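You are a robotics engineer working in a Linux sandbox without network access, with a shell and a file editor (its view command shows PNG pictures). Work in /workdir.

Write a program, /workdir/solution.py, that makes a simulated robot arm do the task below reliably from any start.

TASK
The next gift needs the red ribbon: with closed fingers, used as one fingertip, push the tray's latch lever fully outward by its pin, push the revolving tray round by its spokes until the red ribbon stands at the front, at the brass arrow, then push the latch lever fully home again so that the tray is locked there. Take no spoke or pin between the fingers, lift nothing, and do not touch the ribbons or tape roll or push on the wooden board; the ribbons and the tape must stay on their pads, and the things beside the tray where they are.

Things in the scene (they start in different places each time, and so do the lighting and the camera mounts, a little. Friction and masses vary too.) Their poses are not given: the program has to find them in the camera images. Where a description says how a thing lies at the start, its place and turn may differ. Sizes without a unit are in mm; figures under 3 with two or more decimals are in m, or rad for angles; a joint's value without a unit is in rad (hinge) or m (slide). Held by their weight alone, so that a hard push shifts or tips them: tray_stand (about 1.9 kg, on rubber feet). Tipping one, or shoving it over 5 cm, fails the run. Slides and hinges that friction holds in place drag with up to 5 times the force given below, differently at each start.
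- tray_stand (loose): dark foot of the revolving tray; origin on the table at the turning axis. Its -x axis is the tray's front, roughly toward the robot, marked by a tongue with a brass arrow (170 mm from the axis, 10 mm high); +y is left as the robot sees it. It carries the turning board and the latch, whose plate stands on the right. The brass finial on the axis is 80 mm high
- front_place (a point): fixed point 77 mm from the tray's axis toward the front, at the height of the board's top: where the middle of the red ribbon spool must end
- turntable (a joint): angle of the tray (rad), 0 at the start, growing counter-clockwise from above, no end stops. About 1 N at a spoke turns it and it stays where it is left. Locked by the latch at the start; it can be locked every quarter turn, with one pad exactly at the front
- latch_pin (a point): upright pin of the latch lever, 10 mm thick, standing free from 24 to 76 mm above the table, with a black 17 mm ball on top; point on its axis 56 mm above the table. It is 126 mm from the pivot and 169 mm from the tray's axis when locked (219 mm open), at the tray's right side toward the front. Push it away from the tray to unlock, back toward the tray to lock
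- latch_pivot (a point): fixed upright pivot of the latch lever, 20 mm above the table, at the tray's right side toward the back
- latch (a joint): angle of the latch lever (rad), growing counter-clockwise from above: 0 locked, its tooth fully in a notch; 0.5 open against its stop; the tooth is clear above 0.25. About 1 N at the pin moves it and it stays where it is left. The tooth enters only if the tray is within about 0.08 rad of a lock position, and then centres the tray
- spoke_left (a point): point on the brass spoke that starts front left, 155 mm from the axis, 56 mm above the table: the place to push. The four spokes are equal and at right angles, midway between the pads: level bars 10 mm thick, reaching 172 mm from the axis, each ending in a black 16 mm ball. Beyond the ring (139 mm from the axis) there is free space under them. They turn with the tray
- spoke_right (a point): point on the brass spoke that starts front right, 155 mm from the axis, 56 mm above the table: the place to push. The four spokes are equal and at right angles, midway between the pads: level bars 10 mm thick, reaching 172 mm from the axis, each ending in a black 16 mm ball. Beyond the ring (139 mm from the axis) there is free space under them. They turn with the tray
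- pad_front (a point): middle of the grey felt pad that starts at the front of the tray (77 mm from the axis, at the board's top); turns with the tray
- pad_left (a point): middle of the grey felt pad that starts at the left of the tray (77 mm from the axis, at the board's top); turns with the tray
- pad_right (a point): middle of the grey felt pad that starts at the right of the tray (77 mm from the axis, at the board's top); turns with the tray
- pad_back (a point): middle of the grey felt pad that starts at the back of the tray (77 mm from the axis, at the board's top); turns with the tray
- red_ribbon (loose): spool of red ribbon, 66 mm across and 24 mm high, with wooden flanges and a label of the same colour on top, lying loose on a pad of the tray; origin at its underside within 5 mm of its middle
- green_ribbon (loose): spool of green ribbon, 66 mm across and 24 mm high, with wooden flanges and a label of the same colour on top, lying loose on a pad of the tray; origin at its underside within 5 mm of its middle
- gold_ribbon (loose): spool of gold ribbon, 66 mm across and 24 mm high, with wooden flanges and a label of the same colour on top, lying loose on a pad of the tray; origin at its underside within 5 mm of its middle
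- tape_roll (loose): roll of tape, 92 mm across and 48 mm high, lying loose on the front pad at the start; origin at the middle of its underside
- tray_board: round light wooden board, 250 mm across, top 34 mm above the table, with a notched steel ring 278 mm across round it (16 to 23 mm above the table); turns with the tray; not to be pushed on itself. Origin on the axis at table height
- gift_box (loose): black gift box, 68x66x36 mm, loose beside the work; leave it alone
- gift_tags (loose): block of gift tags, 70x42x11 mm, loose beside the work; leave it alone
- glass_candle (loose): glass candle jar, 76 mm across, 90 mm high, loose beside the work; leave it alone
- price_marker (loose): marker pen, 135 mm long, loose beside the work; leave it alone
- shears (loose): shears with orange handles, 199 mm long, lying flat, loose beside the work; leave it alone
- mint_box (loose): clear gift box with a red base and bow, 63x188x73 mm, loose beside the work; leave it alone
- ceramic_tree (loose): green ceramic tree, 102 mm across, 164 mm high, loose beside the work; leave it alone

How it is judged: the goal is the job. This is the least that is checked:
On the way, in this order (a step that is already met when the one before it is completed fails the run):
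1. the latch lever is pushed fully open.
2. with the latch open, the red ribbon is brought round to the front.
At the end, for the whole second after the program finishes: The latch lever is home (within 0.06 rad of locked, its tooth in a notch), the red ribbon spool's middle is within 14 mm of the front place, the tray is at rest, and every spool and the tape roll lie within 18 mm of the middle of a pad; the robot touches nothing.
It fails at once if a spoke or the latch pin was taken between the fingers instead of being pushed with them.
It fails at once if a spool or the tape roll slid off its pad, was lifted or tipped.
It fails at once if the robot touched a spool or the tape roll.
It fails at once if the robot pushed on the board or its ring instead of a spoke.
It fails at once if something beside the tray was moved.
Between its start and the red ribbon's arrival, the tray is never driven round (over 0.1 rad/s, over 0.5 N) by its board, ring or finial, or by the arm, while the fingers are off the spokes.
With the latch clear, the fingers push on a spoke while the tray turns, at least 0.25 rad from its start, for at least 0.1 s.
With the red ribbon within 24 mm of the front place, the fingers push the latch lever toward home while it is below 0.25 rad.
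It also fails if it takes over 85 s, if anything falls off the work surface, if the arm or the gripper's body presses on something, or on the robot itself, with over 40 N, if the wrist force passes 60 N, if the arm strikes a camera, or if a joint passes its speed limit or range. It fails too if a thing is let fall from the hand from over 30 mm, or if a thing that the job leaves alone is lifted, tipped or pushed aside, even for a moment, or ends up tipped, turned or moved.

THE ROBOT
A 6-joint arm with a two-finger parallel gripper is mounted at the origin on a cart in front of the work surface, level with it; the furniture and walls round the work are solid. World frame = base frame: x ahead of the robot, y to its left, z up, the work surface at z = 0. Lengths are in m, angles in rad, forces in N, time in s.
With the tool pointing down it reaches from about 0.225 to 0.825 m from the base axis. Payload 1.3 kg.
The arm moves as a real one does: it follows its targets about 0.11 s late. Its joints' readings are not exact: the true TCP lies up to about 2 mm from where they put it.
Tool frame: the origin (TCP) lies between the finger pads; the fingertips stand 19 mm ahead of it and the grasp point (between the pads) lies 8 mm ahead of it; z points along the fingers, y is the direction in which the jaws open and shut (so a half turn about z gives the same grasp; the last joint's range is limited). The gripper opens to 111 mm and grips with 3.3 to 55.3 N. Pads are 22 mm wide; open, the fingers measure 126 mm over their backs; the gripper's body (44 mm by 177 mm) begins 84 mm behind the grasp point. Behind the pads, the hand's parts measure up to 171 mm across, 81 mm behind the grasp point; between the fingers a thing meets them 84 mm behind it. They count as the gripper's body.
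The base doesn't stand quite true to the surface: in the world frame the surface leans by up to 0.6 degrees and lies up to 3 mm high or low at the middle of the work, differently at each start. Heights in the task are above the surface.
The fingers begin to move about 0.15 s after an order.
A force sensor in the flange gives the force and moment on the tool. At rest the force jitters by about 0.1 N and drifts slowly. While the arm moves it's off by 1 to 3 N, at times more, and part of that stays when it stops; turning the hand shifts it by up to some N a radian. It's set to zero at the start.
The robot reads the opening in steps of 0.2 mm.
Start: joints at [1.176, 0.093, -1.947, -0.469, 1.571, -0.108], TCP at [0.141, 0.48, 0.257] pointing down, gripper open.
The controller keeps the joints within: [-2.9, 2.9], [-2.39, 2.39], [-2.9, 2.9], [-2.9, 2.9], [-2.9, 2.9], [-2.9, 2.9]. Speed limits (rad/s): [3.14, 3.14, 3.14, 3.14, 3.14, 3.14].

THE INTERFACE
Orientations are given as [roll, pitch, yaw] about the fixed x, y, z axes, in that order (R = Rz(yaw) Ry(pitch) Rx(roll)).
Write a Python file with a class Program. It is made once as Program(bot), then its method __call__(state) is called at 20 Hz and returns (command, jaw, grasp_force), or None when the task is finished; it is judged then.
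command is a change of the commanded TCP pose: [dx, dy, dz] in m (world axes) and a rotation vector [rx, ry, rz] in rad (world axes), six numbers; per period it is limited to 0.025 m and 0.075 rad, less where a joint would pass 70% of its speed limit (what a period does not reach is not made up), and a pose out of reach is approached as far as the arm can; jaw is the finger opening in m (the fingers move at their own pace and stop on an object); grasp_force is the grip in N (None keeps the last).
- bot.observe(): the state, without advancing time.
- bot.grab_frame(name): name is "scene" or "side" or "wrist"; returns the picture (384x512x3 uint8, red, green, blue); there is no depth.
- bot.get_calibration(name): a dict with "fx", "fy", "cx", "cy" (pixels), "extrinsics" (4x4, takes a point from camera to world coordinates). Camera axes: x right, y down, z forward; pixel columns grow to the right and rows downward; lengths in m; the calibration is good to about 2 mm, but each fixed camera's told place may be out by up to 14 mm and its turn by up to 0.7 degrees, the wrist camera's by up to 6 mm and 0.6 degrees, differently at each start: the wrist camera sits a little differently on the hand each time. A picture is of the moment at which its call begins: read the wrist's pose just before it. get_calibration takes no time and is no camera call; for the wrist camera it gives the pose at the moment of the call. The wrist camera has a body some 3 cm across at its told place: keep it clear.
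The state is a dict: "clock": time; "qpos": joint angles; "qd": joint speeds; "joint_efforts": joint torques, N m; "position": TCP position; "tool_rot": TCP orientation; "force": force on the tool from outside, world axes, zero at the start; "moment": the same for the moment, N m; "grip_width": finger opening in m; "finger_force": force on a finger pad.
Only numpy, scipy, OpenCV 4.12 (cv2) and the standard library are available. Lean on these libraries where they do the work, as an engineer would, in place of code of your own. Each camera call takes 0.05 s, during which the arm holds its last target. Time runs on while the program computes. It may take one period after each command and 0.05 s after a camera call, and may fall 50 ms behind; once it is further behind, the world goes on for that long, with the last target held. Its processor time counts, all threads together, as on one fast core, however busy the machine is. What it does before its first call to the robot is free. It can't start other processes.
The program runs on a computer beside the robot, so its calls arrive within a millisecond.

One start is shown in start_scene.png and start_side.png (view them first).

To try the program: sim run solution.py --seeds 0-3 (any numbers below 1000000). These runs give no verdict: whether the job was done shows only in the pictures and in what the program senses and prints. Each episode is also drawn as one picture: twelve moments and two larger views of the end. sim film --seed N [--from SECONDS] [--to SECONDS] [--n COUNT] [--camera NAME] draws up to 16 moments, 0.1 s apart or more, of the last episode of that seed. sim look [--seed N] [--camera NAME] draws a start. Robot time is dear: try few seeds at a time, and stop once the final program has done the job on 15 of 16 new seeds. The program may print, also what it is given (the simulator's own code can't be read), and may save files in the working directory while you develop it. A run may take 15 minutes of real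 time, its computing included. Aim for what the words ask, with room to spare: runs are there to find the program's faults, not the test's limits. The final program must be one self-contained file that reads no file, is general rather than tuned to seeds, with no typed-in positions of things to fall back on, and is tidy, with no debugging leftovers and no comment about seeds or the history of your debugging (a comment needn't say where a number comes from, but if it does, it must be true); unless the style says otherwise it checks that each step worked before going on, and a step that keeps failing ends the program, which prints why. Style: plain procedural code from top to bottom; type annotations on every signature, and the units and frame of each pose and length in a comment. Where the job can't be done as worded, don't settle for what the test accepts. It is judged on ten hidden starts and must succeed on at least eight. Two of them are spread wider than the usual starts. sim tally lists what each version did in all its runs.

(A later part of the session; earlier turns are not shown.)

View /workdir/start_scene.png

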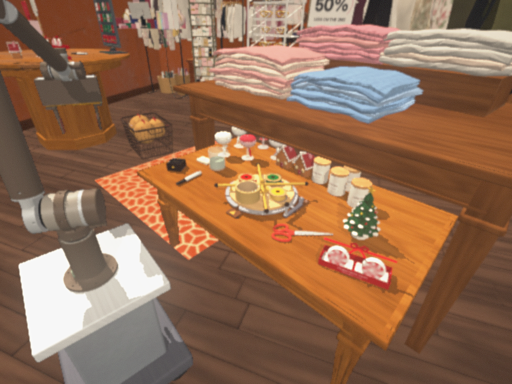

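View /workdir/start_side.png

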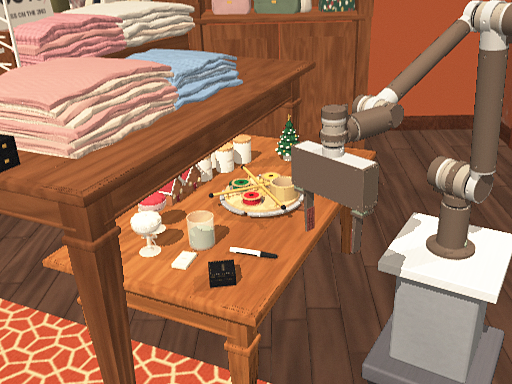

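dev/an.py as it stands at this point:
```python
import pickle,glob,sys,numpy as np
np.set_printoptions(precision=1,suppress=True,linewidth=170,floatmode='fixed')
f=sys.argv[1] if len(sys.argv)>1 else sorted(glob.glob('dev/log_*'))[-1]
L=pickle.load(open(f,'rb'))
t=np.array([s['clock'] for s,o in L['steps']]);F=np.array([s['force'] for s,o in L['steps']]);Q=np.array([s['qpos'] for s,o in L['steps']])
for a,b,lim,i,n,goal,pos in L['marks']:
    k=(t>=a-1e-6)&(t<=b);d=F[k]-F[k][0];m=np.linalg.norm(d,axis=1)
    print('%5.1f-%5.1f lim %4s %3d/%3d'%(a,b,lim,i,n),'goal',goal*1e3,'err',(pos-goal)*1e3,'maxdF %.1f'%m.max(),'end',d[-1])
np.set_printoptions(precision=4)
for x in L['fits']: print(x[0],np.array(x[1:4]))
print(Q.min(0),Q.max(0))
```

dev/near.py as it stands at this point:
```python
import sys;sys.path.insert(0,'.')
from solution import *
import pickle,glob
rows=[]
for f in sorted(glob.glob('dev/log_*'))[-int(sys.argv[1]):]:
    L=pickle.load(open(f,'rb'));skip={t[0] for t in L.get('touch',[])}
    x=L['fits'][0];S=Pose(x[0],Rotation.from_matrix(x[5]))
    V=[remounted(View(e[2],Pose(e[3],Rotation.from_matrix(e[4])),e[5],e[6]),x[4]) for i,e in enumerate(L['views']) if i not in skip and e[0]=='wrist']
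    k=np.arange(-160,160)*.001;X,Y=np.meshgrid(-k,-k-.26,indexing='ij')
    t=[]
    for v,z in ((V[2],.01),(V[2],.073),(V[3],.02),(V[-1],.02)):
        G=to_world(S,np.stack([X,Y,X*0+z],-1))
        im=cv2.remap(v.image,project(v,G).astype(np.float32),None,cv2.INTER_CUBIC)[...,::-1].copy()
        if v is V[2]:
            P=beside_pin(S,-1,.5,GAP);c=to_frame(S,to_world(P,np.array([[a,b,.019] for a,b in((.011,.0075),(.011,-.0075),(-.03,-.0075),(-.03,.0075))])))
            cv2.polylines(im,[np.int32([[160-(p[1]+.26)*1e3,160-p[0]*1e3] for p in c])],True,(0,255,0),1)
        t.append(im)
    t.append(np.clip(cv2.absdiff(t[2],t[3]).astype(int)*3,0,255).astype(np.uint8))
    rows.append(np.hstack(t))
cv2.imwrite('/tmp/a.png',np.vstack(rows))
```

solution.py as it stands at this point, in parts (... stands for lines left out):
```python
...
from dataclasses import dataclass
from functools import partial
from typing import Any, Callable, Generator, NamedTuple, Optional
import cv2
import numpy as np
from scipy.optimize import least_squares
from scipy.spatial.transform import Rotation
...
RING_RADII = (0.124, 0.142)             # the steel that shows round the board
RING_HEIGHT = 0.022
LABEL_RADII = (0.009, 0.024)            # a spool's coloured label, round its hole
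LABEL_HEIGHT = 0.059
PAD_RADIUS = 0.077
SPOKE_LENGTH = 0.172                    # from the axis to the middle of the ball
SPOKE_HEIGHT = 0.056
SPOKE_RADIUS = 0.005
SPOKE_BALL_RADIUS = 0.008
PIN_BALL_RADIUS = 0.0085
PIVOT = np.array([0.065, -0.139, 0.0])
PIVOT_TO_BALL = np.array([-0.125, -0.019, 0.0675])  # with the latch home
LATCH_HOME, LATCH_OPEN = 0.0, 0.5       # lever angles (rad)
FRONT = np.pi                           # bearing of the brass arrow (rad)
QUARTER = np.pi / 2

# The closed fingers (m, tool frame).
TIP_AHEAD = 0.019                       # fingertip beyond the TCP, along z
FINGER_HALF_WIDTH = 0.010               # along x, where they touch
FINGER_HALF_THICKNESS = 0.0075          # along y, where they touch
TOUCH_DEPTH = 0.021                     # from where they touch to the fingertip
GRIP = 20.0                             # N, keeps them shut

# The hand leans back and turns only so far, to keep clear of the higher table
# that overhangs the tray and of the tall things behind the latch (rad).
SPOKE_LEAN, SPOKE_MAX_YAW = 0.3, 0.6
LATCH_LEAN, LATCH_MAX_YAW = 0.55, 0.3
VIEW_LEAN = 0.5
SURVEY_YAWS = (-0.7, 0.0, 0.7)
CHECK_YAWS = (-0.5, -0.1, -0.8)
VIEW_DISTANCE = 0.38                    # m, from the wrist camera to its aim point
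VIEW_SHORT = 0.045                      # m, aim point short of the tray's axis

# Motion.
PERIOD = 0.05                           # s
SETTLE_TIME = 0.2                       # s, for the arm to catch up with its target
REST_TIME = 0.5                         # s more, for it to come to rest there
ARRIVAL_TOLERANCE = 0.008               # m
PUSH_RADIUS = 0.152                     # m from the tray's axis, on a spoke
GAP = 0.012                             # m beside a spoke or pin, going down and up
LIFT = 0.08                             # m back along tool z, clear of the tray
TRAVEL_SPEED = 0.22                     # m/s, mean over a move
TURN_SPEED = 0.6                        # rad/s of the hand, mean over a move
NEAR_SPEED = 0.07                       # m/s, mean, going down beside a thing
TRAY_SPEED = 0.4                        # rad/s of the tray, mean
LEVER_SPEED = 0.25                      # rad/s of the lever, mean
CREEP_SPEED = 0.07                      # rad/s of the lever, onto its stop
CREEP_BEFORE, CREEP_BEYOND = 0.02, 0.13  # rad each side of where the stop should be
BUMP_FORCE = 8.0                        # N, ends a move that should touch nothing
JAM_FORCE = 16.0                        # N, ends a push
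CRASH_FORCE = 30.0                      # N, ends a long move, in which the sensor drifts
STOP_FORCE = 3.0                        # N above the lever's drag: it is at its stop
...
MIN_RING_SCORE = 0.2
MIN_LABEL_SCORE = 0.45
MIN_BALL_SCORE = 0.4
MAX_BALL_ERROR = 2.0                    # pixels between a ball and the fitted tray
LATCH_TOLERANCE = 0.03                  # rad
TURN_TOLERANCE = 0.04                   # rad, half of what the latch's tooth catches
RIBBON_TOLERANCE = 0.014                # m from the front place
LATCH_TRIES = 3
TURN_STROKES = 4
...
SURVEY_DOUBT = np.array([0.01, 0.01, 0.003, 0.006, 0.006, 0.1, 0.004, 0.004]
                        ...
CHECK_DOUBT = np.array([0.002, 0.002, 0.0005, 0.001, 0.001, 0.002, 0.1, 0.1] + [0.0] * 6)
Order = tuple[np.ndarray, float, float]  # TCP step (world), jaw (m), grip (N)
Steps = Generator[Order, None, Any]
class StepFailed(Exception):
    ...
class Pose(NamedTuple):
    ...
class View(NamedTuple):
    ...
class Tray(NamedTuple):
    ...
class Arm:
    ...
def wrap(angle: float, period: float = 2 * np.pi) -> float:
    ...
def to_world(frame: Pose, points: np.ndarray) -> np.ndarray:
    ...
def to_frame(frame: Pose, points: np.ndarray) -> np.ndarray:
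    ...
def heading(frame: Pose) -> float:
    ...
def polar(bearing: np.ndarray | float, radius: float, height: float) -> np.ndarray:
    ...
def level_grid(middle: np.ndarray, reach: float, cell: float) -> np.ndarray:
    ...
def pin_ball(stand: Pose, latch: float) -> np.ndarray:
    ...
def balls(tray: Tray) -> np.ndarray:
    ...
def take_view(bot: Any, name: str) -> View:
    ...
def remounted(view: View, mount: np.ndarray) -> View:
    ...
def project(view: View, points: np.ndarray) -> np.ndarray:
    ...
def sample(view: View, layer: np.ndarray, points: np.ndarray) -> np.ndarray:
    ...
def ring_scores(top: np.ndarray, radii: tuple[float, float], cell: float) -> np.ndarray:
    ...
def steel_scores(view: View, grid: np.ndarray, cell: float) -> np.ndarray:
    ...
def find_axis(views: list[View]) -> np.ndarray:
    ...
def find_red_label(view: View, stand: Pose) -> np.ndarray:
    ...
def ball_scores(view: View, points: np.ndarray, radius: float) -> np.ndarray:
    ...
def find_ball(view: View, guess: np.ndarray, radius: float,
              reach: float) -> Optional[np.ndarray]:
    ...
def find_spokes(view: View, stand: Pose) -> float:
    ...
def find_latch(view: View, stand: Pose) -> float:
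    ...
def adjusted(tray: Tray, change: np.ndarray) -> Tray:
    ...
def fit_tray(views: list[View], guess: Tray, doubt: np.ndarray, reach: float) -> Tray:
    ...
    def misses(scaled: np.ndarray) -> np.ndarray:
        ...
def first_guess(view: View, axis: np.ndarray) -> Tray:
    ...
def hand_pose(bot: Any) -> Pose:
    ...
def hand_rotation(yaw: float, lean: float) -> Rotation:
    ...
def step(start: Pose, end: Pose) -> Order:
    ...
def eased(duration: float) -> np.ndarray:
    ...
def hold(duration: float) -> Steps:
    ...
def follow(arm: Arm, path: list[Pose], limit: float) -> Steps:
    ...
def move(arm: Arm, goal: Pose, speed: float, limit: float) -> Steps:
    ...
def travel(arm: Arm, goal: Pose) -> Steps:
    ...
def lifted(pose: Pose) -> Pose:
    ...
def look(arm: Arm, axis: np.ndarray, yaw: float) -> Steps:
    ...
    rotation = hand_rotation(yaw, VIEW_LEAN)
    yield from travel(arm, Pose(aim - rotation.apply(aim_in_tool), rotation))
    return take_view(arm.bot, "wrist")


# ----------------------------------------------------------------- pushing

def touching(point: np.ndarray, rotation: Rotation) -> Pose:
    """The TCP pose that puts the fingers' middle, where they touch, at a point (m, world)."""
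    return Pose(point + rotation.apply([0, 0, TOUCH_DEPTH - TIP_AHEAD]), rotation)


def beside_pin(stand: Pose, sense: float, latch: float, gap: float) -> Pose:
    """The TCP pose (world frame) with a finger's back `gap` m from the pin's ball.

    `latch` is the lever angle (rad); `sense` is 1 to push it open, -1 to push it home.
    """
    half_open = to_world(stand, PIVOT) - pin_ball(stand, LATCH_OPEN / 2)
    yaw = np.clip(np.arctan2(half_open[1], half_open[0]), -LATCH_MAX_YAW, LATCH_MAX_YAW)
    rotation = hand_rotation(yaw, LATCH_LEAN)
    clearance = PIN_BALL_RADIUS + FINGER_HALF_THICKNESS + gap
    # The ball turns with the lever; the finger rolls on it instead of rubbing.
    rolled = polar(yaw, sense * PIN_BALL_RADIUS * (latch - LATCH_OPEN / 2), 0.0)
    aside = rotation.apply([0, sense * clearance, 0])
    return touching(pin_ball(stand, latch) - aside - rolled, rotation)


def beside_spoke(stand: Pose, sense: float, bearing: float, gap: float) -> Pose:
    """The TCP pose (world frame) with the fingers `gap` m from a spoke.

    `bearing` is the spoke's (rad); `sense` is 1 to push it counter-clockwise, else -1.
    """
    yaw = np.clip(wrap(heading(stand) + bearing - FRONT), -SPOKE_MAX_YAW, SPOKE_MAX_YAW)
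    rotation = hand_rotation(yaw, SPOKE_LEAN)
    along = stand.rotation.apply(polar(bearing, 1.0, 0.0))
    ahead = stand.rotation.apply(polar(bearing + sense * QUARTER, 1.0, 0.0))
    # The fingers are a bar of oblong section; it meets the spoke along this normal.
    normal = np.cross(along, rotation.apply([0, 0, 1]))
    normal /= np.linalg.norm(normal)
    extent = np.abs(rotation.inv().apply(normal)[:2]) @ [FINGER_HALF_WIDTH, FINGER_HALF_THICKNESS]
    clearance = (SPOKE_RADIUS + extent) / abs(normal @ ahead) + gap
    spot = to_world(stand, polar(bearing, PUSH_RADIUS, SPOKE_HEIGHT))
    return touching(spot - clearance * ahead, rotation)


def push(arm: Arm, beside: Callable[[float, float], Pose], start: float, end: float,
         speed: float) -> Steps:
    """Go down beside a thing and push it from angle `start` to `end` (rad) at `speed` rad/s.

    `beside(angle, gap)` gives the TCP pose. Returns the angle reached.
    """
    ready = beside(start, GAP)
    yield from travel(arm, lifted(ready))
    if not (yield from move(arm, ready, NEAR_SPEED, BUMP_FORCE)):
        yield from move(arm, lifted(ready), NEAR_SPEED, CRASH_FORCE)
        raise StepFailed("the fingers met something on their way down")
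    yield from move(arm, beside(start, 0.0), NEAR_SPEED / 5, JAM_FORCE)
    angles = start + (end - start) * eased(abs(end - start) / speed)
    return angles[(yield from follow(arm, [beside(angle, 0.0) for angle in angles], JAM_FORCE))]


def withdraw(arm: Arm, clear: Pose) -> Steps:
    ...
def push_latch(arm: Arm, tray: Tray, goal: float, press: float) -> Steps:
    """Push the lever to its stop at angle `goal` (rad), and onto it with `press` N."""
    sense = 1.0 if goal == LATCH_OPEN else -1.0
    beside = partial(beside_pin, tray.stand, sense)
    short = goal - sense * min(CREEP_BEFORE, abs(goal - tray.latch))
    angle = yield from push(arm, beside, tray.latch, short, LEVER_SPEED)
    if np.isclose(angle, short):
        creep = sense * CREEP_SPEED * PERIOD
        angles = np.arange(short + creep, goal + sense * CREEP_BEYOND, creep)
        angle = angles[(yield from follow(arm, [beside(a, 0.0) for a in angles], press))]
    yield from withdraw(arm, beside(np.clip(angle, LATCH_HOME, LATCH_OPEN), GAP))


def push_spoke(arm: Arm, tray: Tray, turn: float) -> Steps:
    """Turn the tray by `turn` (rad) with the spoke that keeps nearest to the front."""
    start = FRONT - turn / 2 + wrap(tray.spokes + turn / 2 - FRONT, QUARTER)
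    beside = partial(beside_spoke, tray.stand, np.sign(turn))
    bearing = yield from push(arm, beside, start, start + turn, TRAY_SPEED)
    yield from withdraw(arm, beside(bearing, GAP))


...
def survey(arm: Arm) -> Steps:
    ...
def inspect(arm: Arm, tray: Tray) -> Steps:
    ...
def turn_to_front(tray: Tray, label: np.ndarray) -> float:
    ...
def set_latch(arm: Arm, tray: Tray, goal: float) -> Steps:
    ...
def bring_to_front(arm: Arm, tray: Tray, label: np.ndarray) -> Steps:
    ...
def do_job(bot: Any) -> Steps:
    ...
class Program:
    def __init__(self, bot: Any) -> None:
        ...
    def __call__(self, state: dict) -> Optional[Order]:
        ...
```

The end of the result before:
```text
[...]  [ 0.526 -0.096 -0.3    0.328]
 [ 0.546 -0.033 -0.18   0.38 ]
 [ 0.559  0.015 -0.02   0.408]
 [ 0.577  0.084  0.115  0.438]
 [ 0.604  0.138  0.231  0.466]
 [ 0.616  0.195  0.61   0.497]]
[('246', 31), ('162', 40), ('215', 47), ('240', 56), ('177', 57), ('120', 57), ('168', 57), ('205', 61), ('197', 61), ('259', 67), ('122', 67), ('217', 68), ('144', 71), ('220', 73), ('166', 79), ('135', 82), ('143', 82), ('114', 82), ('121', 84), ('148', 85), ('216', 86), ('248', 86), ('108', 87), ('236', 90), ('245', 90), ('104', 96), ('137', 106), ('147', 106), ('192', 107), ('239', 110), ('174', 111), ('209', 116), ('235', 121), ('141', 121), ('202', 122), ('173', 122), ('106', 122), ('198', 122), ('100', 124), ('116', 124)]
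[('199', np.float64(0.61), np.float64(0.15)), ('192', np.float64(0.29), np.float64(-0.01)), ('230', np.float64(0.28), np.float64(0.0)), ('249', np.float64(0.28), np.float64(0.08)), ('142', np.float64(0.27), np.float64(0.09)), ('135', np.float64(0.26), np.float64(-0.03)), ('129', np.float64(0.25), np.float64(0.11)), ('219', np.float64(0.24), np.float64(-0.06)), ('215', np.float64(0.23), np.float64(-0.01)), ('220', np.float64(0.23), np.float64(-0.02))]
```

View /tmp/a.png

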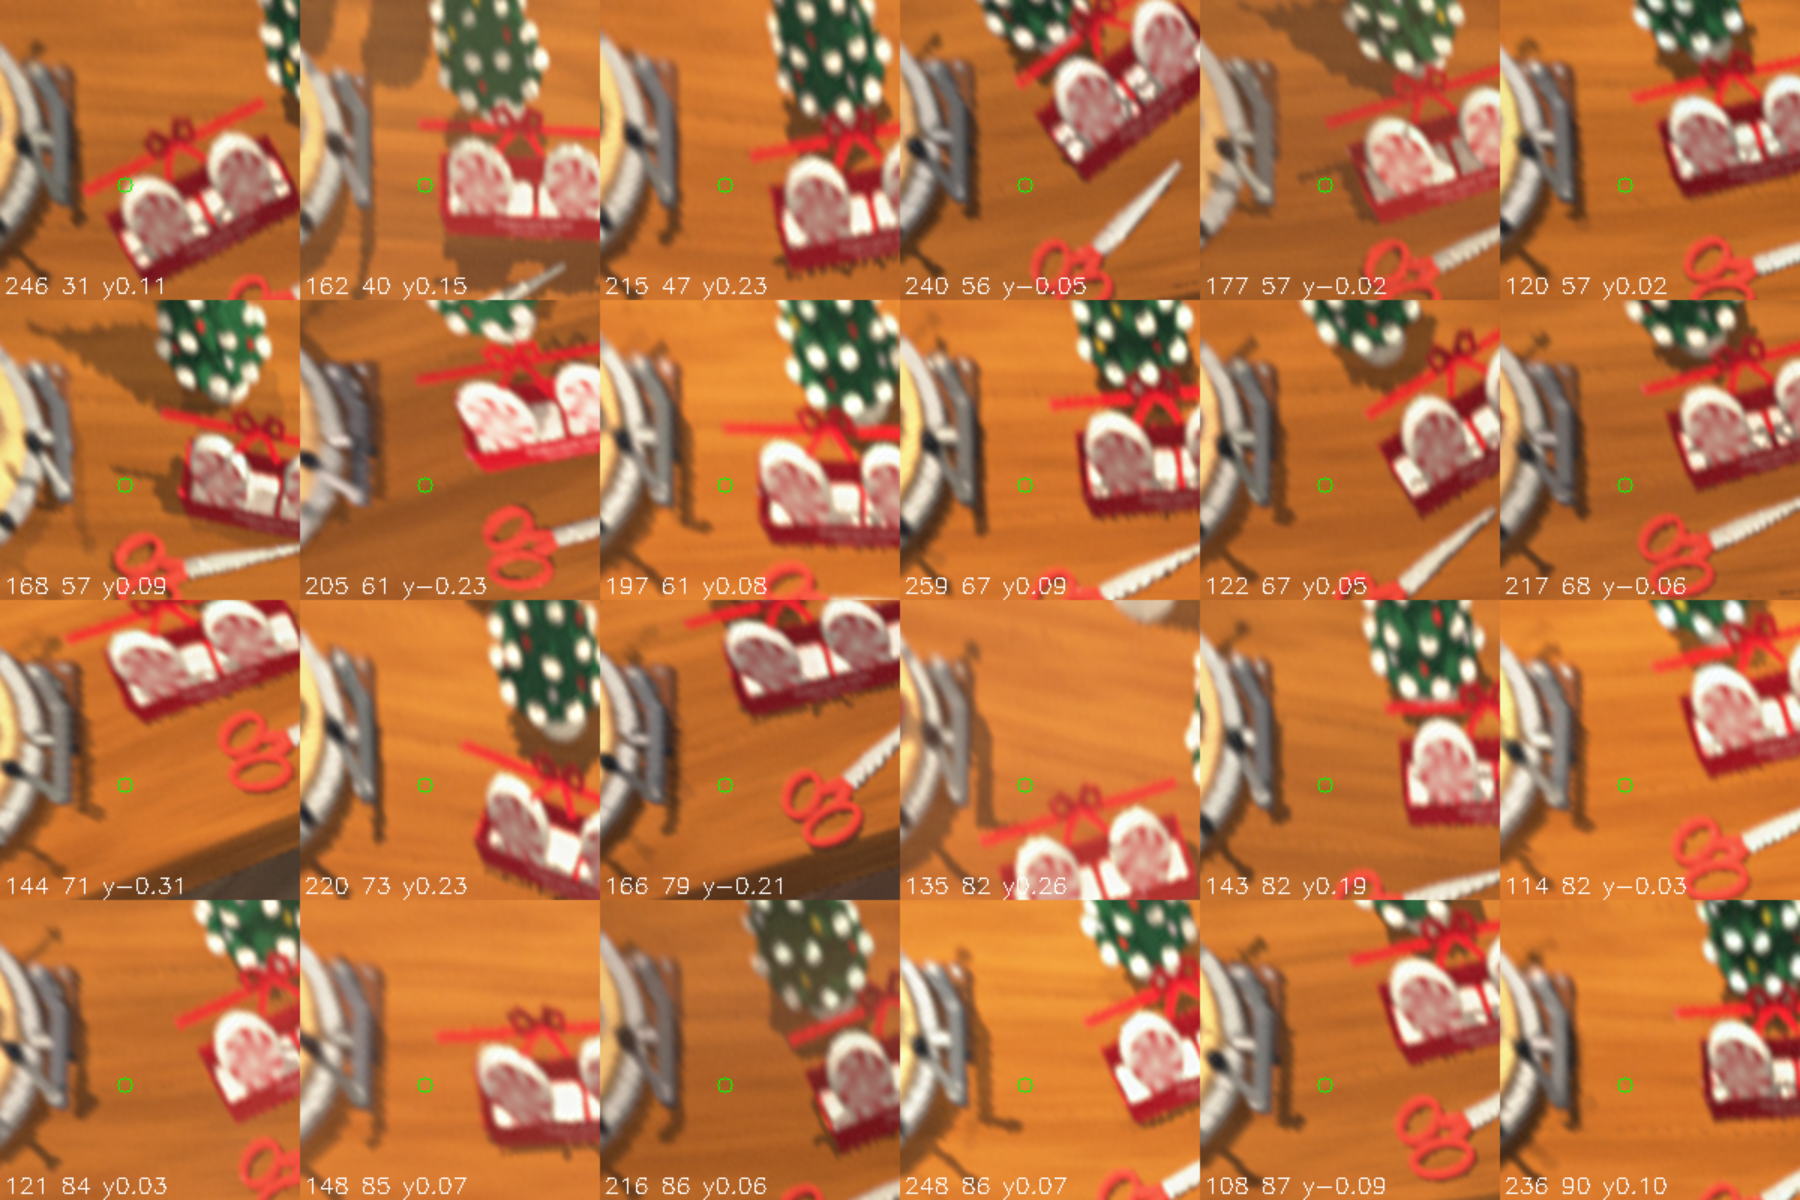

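```bash
cd /workdir; cat > dev/lid.py <<'E'
import sys;sys.path.insert(0,'.')
from solution import *
import pickle,glob
f=sorted(glob.glob('dev/log_*'))[-1]
L=pickle.load(open(f,'rb'));x=L['fits'][0];S=Pose(x[0],Rotation.from_matrix(x[5]))
V=[remounted(View(e[2],Pose(e[3],Rotation.from_matrix(e[4])),e[5],e[6]),x[4]) for e in L['views'] if e[0]=='wrist']
k=np.arange(-150,150)*.0005;X,Y=np.meshgrid(-k+.02,-k-.27,indexing='ij');rows=[]
for z in (.005,.05,.057,.064):
    t=[]
    for v in (V[0],V[2],V[3]):
        G=to_world(S,np.stack([X,Y,X*0+z],-1));t.append(cv2.remap(v.image,project(v,G).astype(np.float32),None,cv2.INTER_CUBIC)[...,::-1].copy())
    t.append(cv2.addWeighted(t[0],.5,t[2],.5,0));t.append(cv2.addWeighted(t[0],.5,t[1],.5,0))
    rows.append(np.hstack(t))
cv2.imwrite('/tmp/a.png',np.vstack(rows))
E
python3 dev/lid.py; sim look --seed 246; cp pics/$(ls -t pics | head -1) /tmp/l.png;  sim look --seed 246 --camera side; cp pics/$(ls -t pics | head -1) /tmp/m.png; python3 -c "
import cv2,numpy as np
a=cv2.imread('dev/looks/246.png')[160:300,220:400];b=cv2.imread('/tmp/m.png')[110:250,190:370]
cv2.imwrite('/tmp/b.png',cv2.resize(np.hstack([a,b]),None,fx=5,fy=5,interpolation=cv2.INTER_CUBIC))"
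```

View /tmp/a.png

View /tmp/b.png

```text
picture: /workdir/pics/look_183.png
picture: /workdir/pics/look_184.png
```

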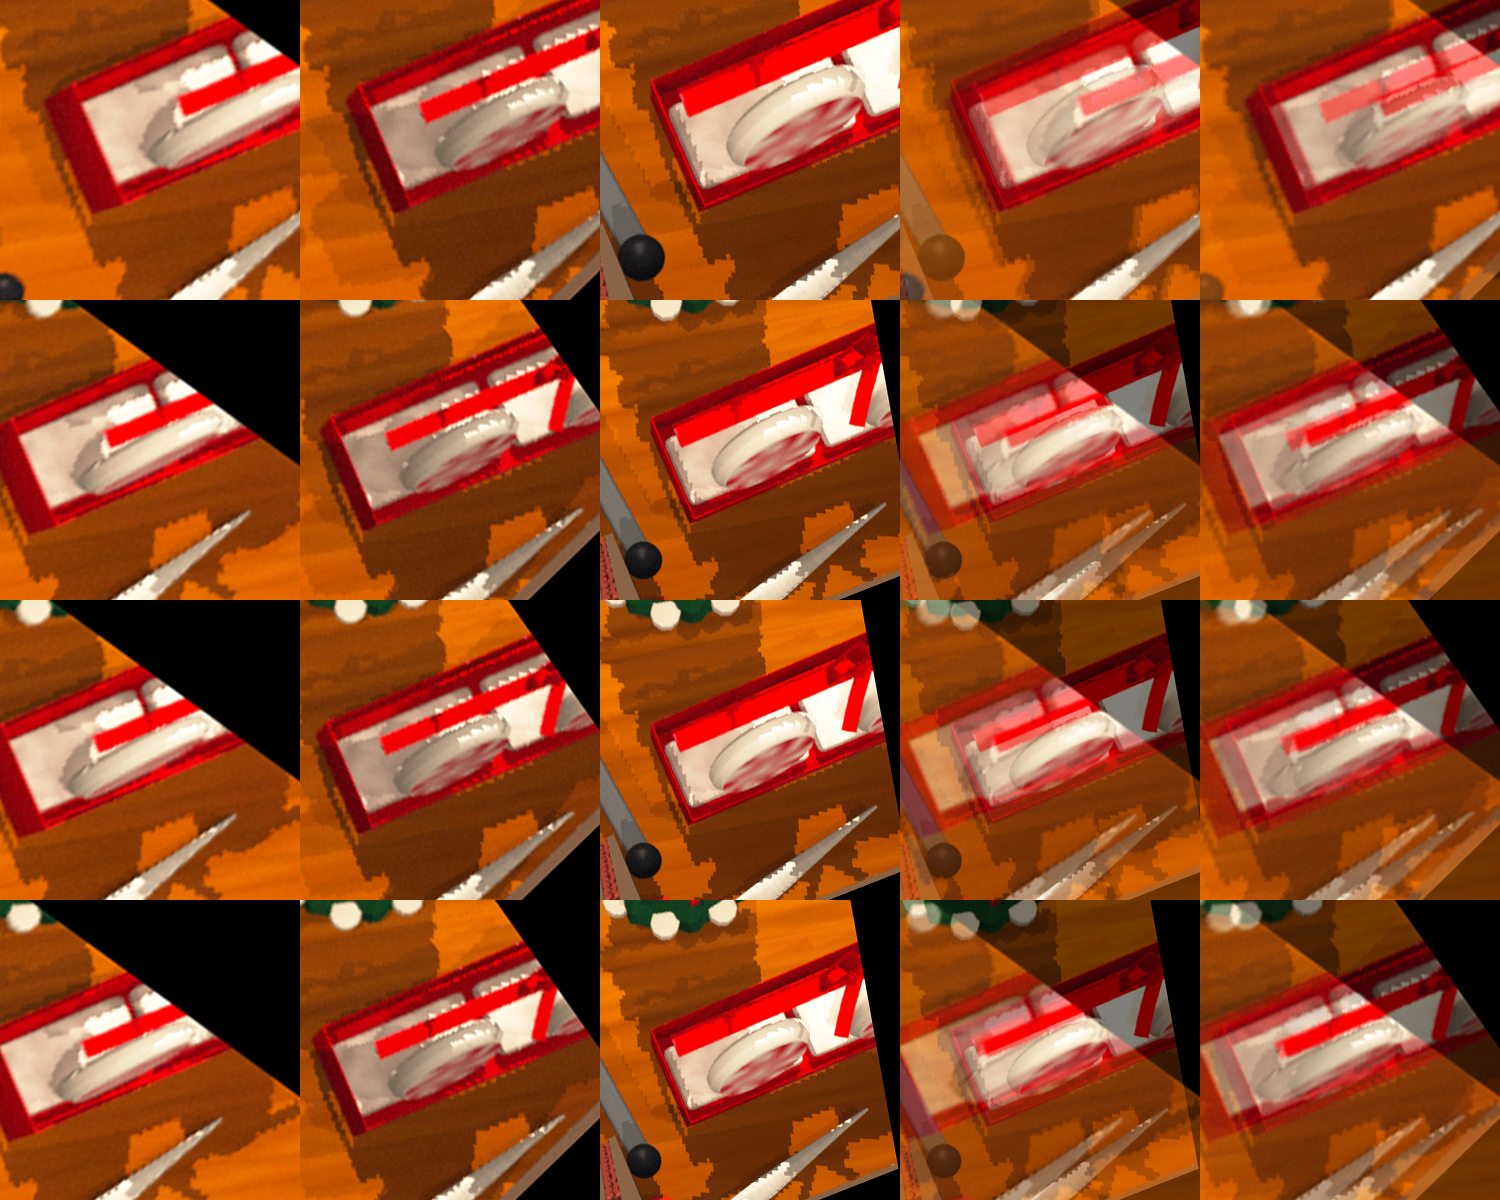

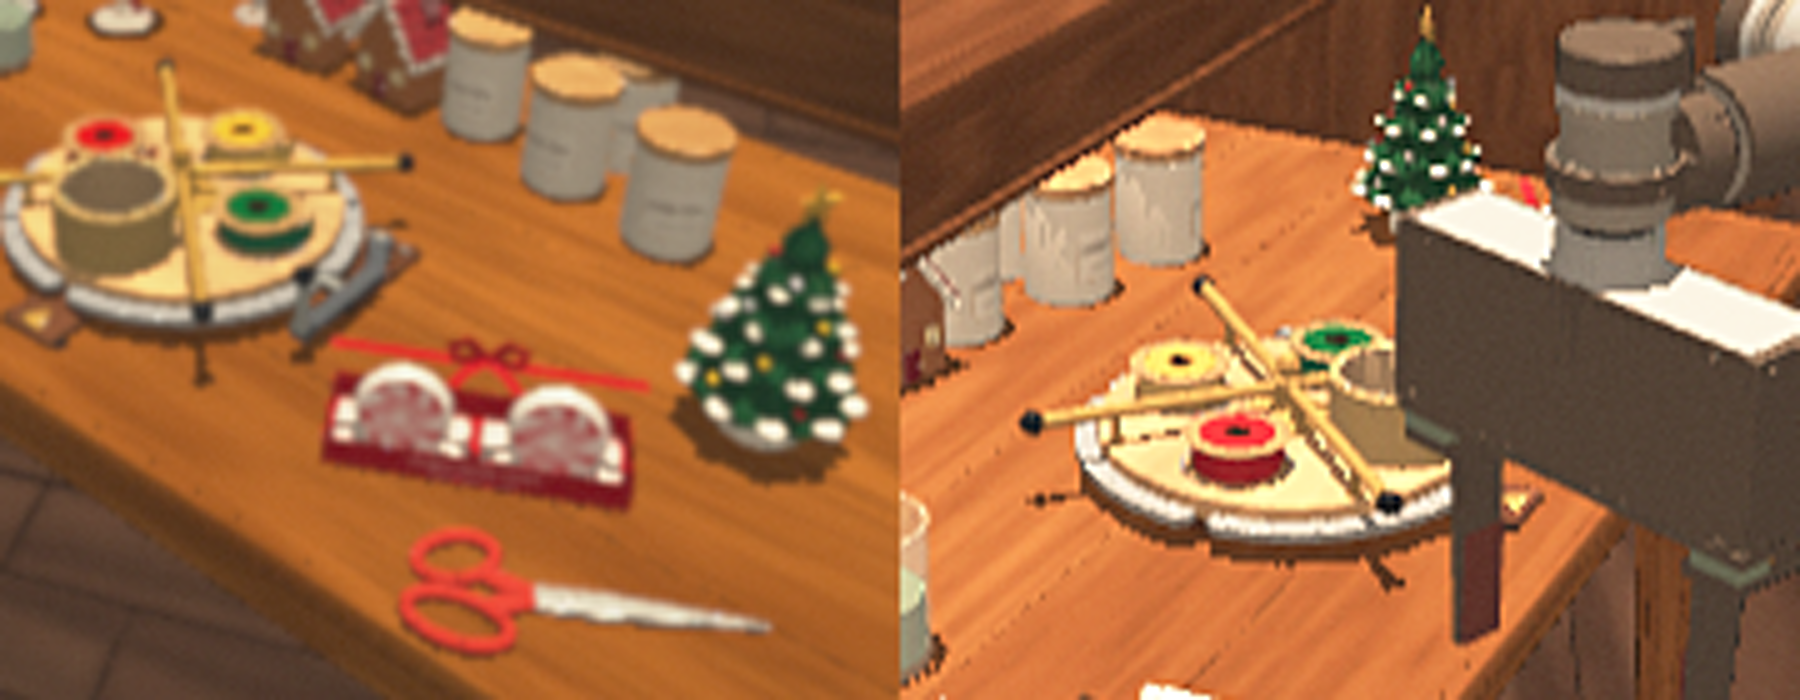

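```bash
cd /workdir; python3 - <<'E'
s=open('solution.py').read()
def rep(a,b):
    global s
    assert s.count(a)==1,(s.count(a),a)
    s=s.replace(a,b)
rep("TOUCH_DEPTH = 0.021                     # from where they touch to the fingertip\n",
    "SPOKE_DEPTH = 0.021                     # from where they touch a spoke to the fingertip\nPIN_DEPTH = 0.012                       # from where they touch the pin's ball to the fingertip\n")
rep("going down and up\n","going down and up\nTIGHT_GAP = 0.005                       # m outside the pin, where other things may stand\n")
rep('''def touching(point: np.ndarray, rotation: Rotation) -> Pose:
    """The TCP pose that puts the fingers' middle, where they touch, at a point (m, world)."""
    return Pose(point + rotation.apply([0, 0, TOUCH_DEPTH - TIP_AHEAD]), rotation)''','''def reaching(point: np.ndarray, rotation: Rotation, depth: float) -> Pose:
    """The TCP pose whose fingers pass through a point (m, world) and end `depth` m beyond."""
    return Pose(point + rotation.apply([0, 0, depth - TIP_AHEAD]), rotation)''')
rep("touching(pin_ball(stand, latch) - aside - rolled, rotation)","reaching(pin_ball(stand, latch) - aside - rolled, rotation, PIN_DEPTH)")
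rep("touching(spot - clearance * ahead, rotation)","reaching(spot - clearance * ahead, rotation, SPOKE_DEPTH)")
rep("         speed: float) -> Steps:\n    \"\"\"Go down beside a thing and","         speed: float, gap: float) -> Steps:\n    \"\"\"Go down `gap` m from a thing and")
rep("ready = beside(start, GAP)","ready = beside(start, gap)")
rep("short, LEVER_SPEED)","short, LEVER_SPEED,\n                            GAP if goal == LATCH_OPEN else TIGHT_GAP)")
rep("TRAY_SPEED)\n    yield","TRAY_SPEED, GAP)\n    yield")
open('solution.py','w').write(s)
E
sed -i 's/beside_pin(S,-1,.5,GAP)/beside_pin(S,-1,.5,TIGHT_GAP)/; s/(-.03,-.0075),(-.03,.0075)/(-.018,-.0075),(-.018,.0075)/; s/(V\[2\],.073)/(V[1],.01)/' dev/near.py
cat solution.py dev/tail.py > dev/logged.py; sim run dev/logged.py --seeds 162,25,246; sim tally | tail -3; python3 dev/near.py 3;  for f in $(ls dev/log_* | tail -3); do echo $f; python3 dev/an.py $f | grep -v "lim 30"; done
```

View /tmp/a.png

```text
seed 162: ran (49.44 s, 0.59 s of it while the program computed)
  peaks (forces smoothed over 0.04 s; joint_speed as a share of its limit): {'wrist_N': 14.28, 'joint_speed': 0.6}
  printed:
    tray at [ 0.588 -0.103 -0.001] m, yaw 0.18 rad; the red ribbon is -3.14 rad from the front
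    latch pushed to 0.498 rad
    tray turned, -1.558 rad to go
    tray turned, 0.014 rad to go
    stopped: the fingers met something on their way down
    dev/log_1799216063460.pkl
seed 25: ran (45.16 s, 0.51 s of it while the program computed)
  peaks (forces smoothed over 0.04 s; joint_speed as a share of its limit): {'wrist_N': 8.57, 'joint_speed': 0.65}
  printed:
    tray at [ 0.588 -0.135  0.001] m, yaw -0.07 rad; the red ribbon is 1.57 rad from the front
    latch pushed to 0.491 rad
    tray turned, -0.000 rad to go
    latch pushed to -0.006 rad
    done: the tray is locked, the red ribbon 4.4 mm from the front place
    dev/log_1799216060159.pkl
seed 246: ran (45.82 s, 0.57 s of it while the program computed)
  peaks (forces smoothed over 0.04 s; joint_speed as a share of its limit): {'wrist_N': 9.18, 'joint_speed': 0.65}
  printed:
    tray at [ 0.578 -0.008 -0.001] m, yaw 0.13 rad; the red ribbon is 1.57 rad from the front
    latch pushed to 0.497 rad
    tray turned, 0.016 rad to go
    latch pushed to -0.005 rad
    done: the tray is locked, the red ribbon 2.7 mm from the front place
    dev/log_1799216058399.pkl
seed 25 drawn, picture: /workdir/pics/film_14_25.png
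seed 162 drawn, picture: /workdir/pics/film_14_162.png
seed 246 drawn, picture: /workdir/pics/film_14_246.png
3 run
version 5, dev/logged.py: 4 runs, on seeds 11,15,20,25; peak wrist force 11 N, highest fall 0 mm, largest shift of a thing to be left alone 1 mm
version 6, dev/logged.py: 3 runs, on seeds 25,162,246; peak wrist force 14 N, highest fall 0 mm, largest shift of a thing to be left alone 0 mm
The program as it stands hasn't run.
dev/log_1799216058399.pkl
 11.8- 13.1 lim  8.0  21/ 21 goal [ 530.2 -146.2   72.7] err [-0.2 -0.0  0.1] maxdF 1.4 end [-0.3  0.5  0.2]
 13.1- 14.1 lim 16.0  16/ 16 goal [ 533.7 -157.7   72.7] err [-0.1 -0.1 -0.1] maxdF 0.8 end [ 0.4  0.4 -0.2]
 14.1- 16.2 lim 16.0  37/ 37 goal [ 560.0 -211.1   72.5] err [0.5 0.9 0.5] maxdF 5.3 end [ 0.8  5.0 -0.4]
 16.2- 17.1 lim  3.0  13/ 41 goal [ 564.0 -215.6   72.5] err [-0.6  2.1  0.3] maxdF 7.5 end [-6.0  2.0  3.8]
 22.4- 23.7 lim  8.0  21/ 21 goal [473.0 103.5  53.6] err [-0.6  0.4 -0.1] maxdF 1.3 end [-0.4  0.3 -0.3]
 23.7- 24.8 lim 16.0  16/ 16 goal [465.7  93.9  53.6] err [ 0.3  0.6 -1.0] maxdF 2.7 end [2.3 0.3 0.1]
 24.8- 28.9 lim 16.0  77/ 77 goal [ 474.1 -119.5   53.5] err [0.1 0.3 0.2] maxdF 6.8 end [-5.6  3.0  1.4]
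 35.5- 36.8 lim  8.0  21/ 21 goal [ 576.2 -247.2   72.4] err [0.1 0.0 0.4] maxdF 1.5 end [0.3 0.4 0.3]
 36.8- 37.5 lim 16.0   9/  9 goal [ 574.7 -242.4   72.4] err [ 0.8 -0.9  0.0] maxdF 2.7 end [ 2.0 -1.7 -0.5]
 37.5- 39.6 lim 16.0  37/ 37 goal [ 539.8 -192.3   72.5] err [0.1 0.1 0.2] maxdF 3.1 end [-0.8 -1.7 -1.8]
 39.6- 40.5 lim  3.0  13/ 41 goal [ 537.7 -186.5   72.5] err [ 0.0 -3.1  0.7] maxdF 3.9 end [ 2.7 -2.7 -1.0]
[ 0.5780 -0.0081 -0.0008] [ 0.1338  0.7837 -0.0015]
[ 0.5778 -0.0083 -0.0010] [0.1335 0.7847 0.4974]
[ 0.5779 -0.0083 -0.0010] [0.1332 0.7698 0.4986]
[ 0.5775 -0.0078 -0.0011] [ 0.1329  0.7659 -0.0045]
[-0.6983 -0.1269 -2.6061 -1.9513  1.1684 -1.1457] [ 1.1782  0.7450 -1.9536 -0.4577  2.0337  0.8127]
dev/log_1799216060159.pkl
 11.7- 13.0 lim  8.0  21/ 21 goal [ 507.1 -261.3   75.1] err [-0.2 -0.0  0.0] maxdF 1.7 end [-0.8  0.2 -0.3]
 13.0- 14.1 lim 16.0  16/ 16 goal [ 510.6 -272.8   75.1] err [-0.0 -0.0  0.0] maxdF 0.7 end [-0.3  0.5 -0.1]
 14.1- 16.2 lim 16.0  37/ 37 goal [ 525.4 -331.6   74.9] err [0.2 0.3 0.2] maxdF 3.8 end [ 1.1  2.6 -0.9]
 16.2- 17.0 lim  3.0  11/ 41 goal [ 527.9 -336.1   74.9] err [-0.5  1.6 -0.0] maxdF 7.9 end [-5.9  3.0  4.2]
 22.2- 23.5 lim  8.0  21/ 21 goal [510.5  -2.6  55.8] err [-0.4  0.4 -0.0] maxdF 1.6 end [-0.2  0.5  0.7]
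 23.5- 24.6 lim 16.0  16/ 16 goal [501.4 -10.4  55.9] err [-0.0  0.8 -1.1] maxdF 2.3 end [ 1.9  0.2 -1.3]
 24.6- 28.7 lim 16.0  77/ 77 goal [ 464.8 -223.8   56.0] err [-0.6 -1.5  0.2] maxdF 4.7 end [-3.5  0.2  2.0]
 35.2- 36.5 lim  8.0  21/ 21 goal [ 541.2 -367.3   74.7] err [ 0.1 -0.2  0.4] maxdF 1.4 end [0.0 0.1 0.2]
 36.5- 37.2 lim 16.0   9/  9 goal [ 539.7 -362.6   74.7] err [ 0.6 -1.0 -0.9] maxdF 2.6 end [ 1.6 -1.5  1.3]
 37.2- 39.3 lim 16.0  36/ 36 goal [ 516.4 -307.7   74.9] err [ 0.1 -0.0  0.1] maxdF 3.4 end [ 0.1 -0.6 -2.8]
 39.3- 40.0 lim  3.0   9/ 41 goal [ 515.8 -303.3   74.9] err [-0.0 -2.2  0.3] maxdF 5.3 end [ 3.6 -2.9 -2.0]
[ 0.5880 -0.1350  0.0011] [-0.0750  0.7834 -0.0034]
[ 0.5880 -0.1352  0.0011] [-0.0748  0.7834  0.4907]
[ 0.5880 -0.1351  0.0010] [-0.0748  0.7857  0.4938]
[ 0.5880 -0.1351  0.0010] [-0.0746  0.7855 -0.0062]
[-0.9020 -0.2456 -2.5295 -1.8595  1.2749 -1.3935] [ 1.1764  0.7477 -1.9044 -0.4585  2.0781  0.5592]
dev/log_1799216063460.pkl
 10.1- 11.4 lim  8.0  21/ 21 goal [ 548.2 -243.0   73.0] err [-0.1 -0.0  0.1] maxdF 1.6 end [-0.4  0.2  0.1]
 11.4- 12.4 lim 16.0  16/ 16 goal [ 551.8 -254.5   73.0] err [-0.0 -0.0  0.0] maxdF 1.2 end [ 0.1 -0.1 -0.1]
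 12.4- 14.6 lim 16.0  37/ 37 goal [ 580.5 -306.4   72.8] err [0.7 1.0 0.4] maxdF 5.3 end [ 1.7  5.0 -0.4]
 14.6- 15.6 lim  3.0  15/ 41 goal [ 585.3 -311.3   72.7] err [-0.1  1.8  0.3] maxdF 6.6 end [-4.9  2.4  3.8]
 22.1- 23.4 lim  8.0  21/ 21 goal [ 525.2 -243.8   53.9] err [ 0.4 -0.2  0.5] maxdF 1.2 end [-0.1  0.0  0.1]
 23.4- 24.5 lim 16.0  16/ 16 goal [ 515.3 -237.0   54.0] err [ 0.0  0.0 -0.2] maxdF 3.6 end [ 2.3 -1.2 -2.2]
 24.5- 28.6 lim 16.0  77/ 77 goal [456.7 -27.5  54.4] err [-0.5  0.0 -0.2] maxdF 7.0 end [-2.8 -3.4  2.6]
 34.2- 35.5 lim  8.0  21/ 21 goal [ 523.3 -242.8   54.0] err [ 0.3 -0.3  0.5] maxdF 1.3 end [0.1 0.3 0.1]
 35.5- 36.6 lim 16.0  16/ 16 goal [ 513.6 -235.9   54.0] err [-0.0 -0.1 -0.2] maxdF 3.7 end [ 2.1 -1.2 -2.0]
 36.6- 40.6 lim 16.0  76/ 76 goal [456.8 -27.4  54.4] err [-0.6  0.2 -0.3] maxdF 7.2 end [-2.9 -3.3  2.5]
 46.0- 47.0 lim  8.0  15/ 21 goal [ 591.3 -343.7   81.8] err [ 8.9  0.5 15.9] maxdF 15.5 end [-4.0  1.6 12.9]
[ 0.5882 -0.1032 -0.0005] [ 0.1809  0.7833 -0.0015]
[ 0.5881 -0.1033 -0.0004] [0.1805 0.7845 0.4975]
[ 0.5881 -0.1032 -0.0004] [0.1801 0.7724 0.4992]
[ 0.5881 -0.1033 -0.0004] [0.1798 0.7712 0.4969]
[-0.7944 -0.1908 -2.5501 -1.8882  1.2392 -1.2881] [ 1.1789  0.7742 -1.8097 -0.4595  2.0696  0.6566]
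```

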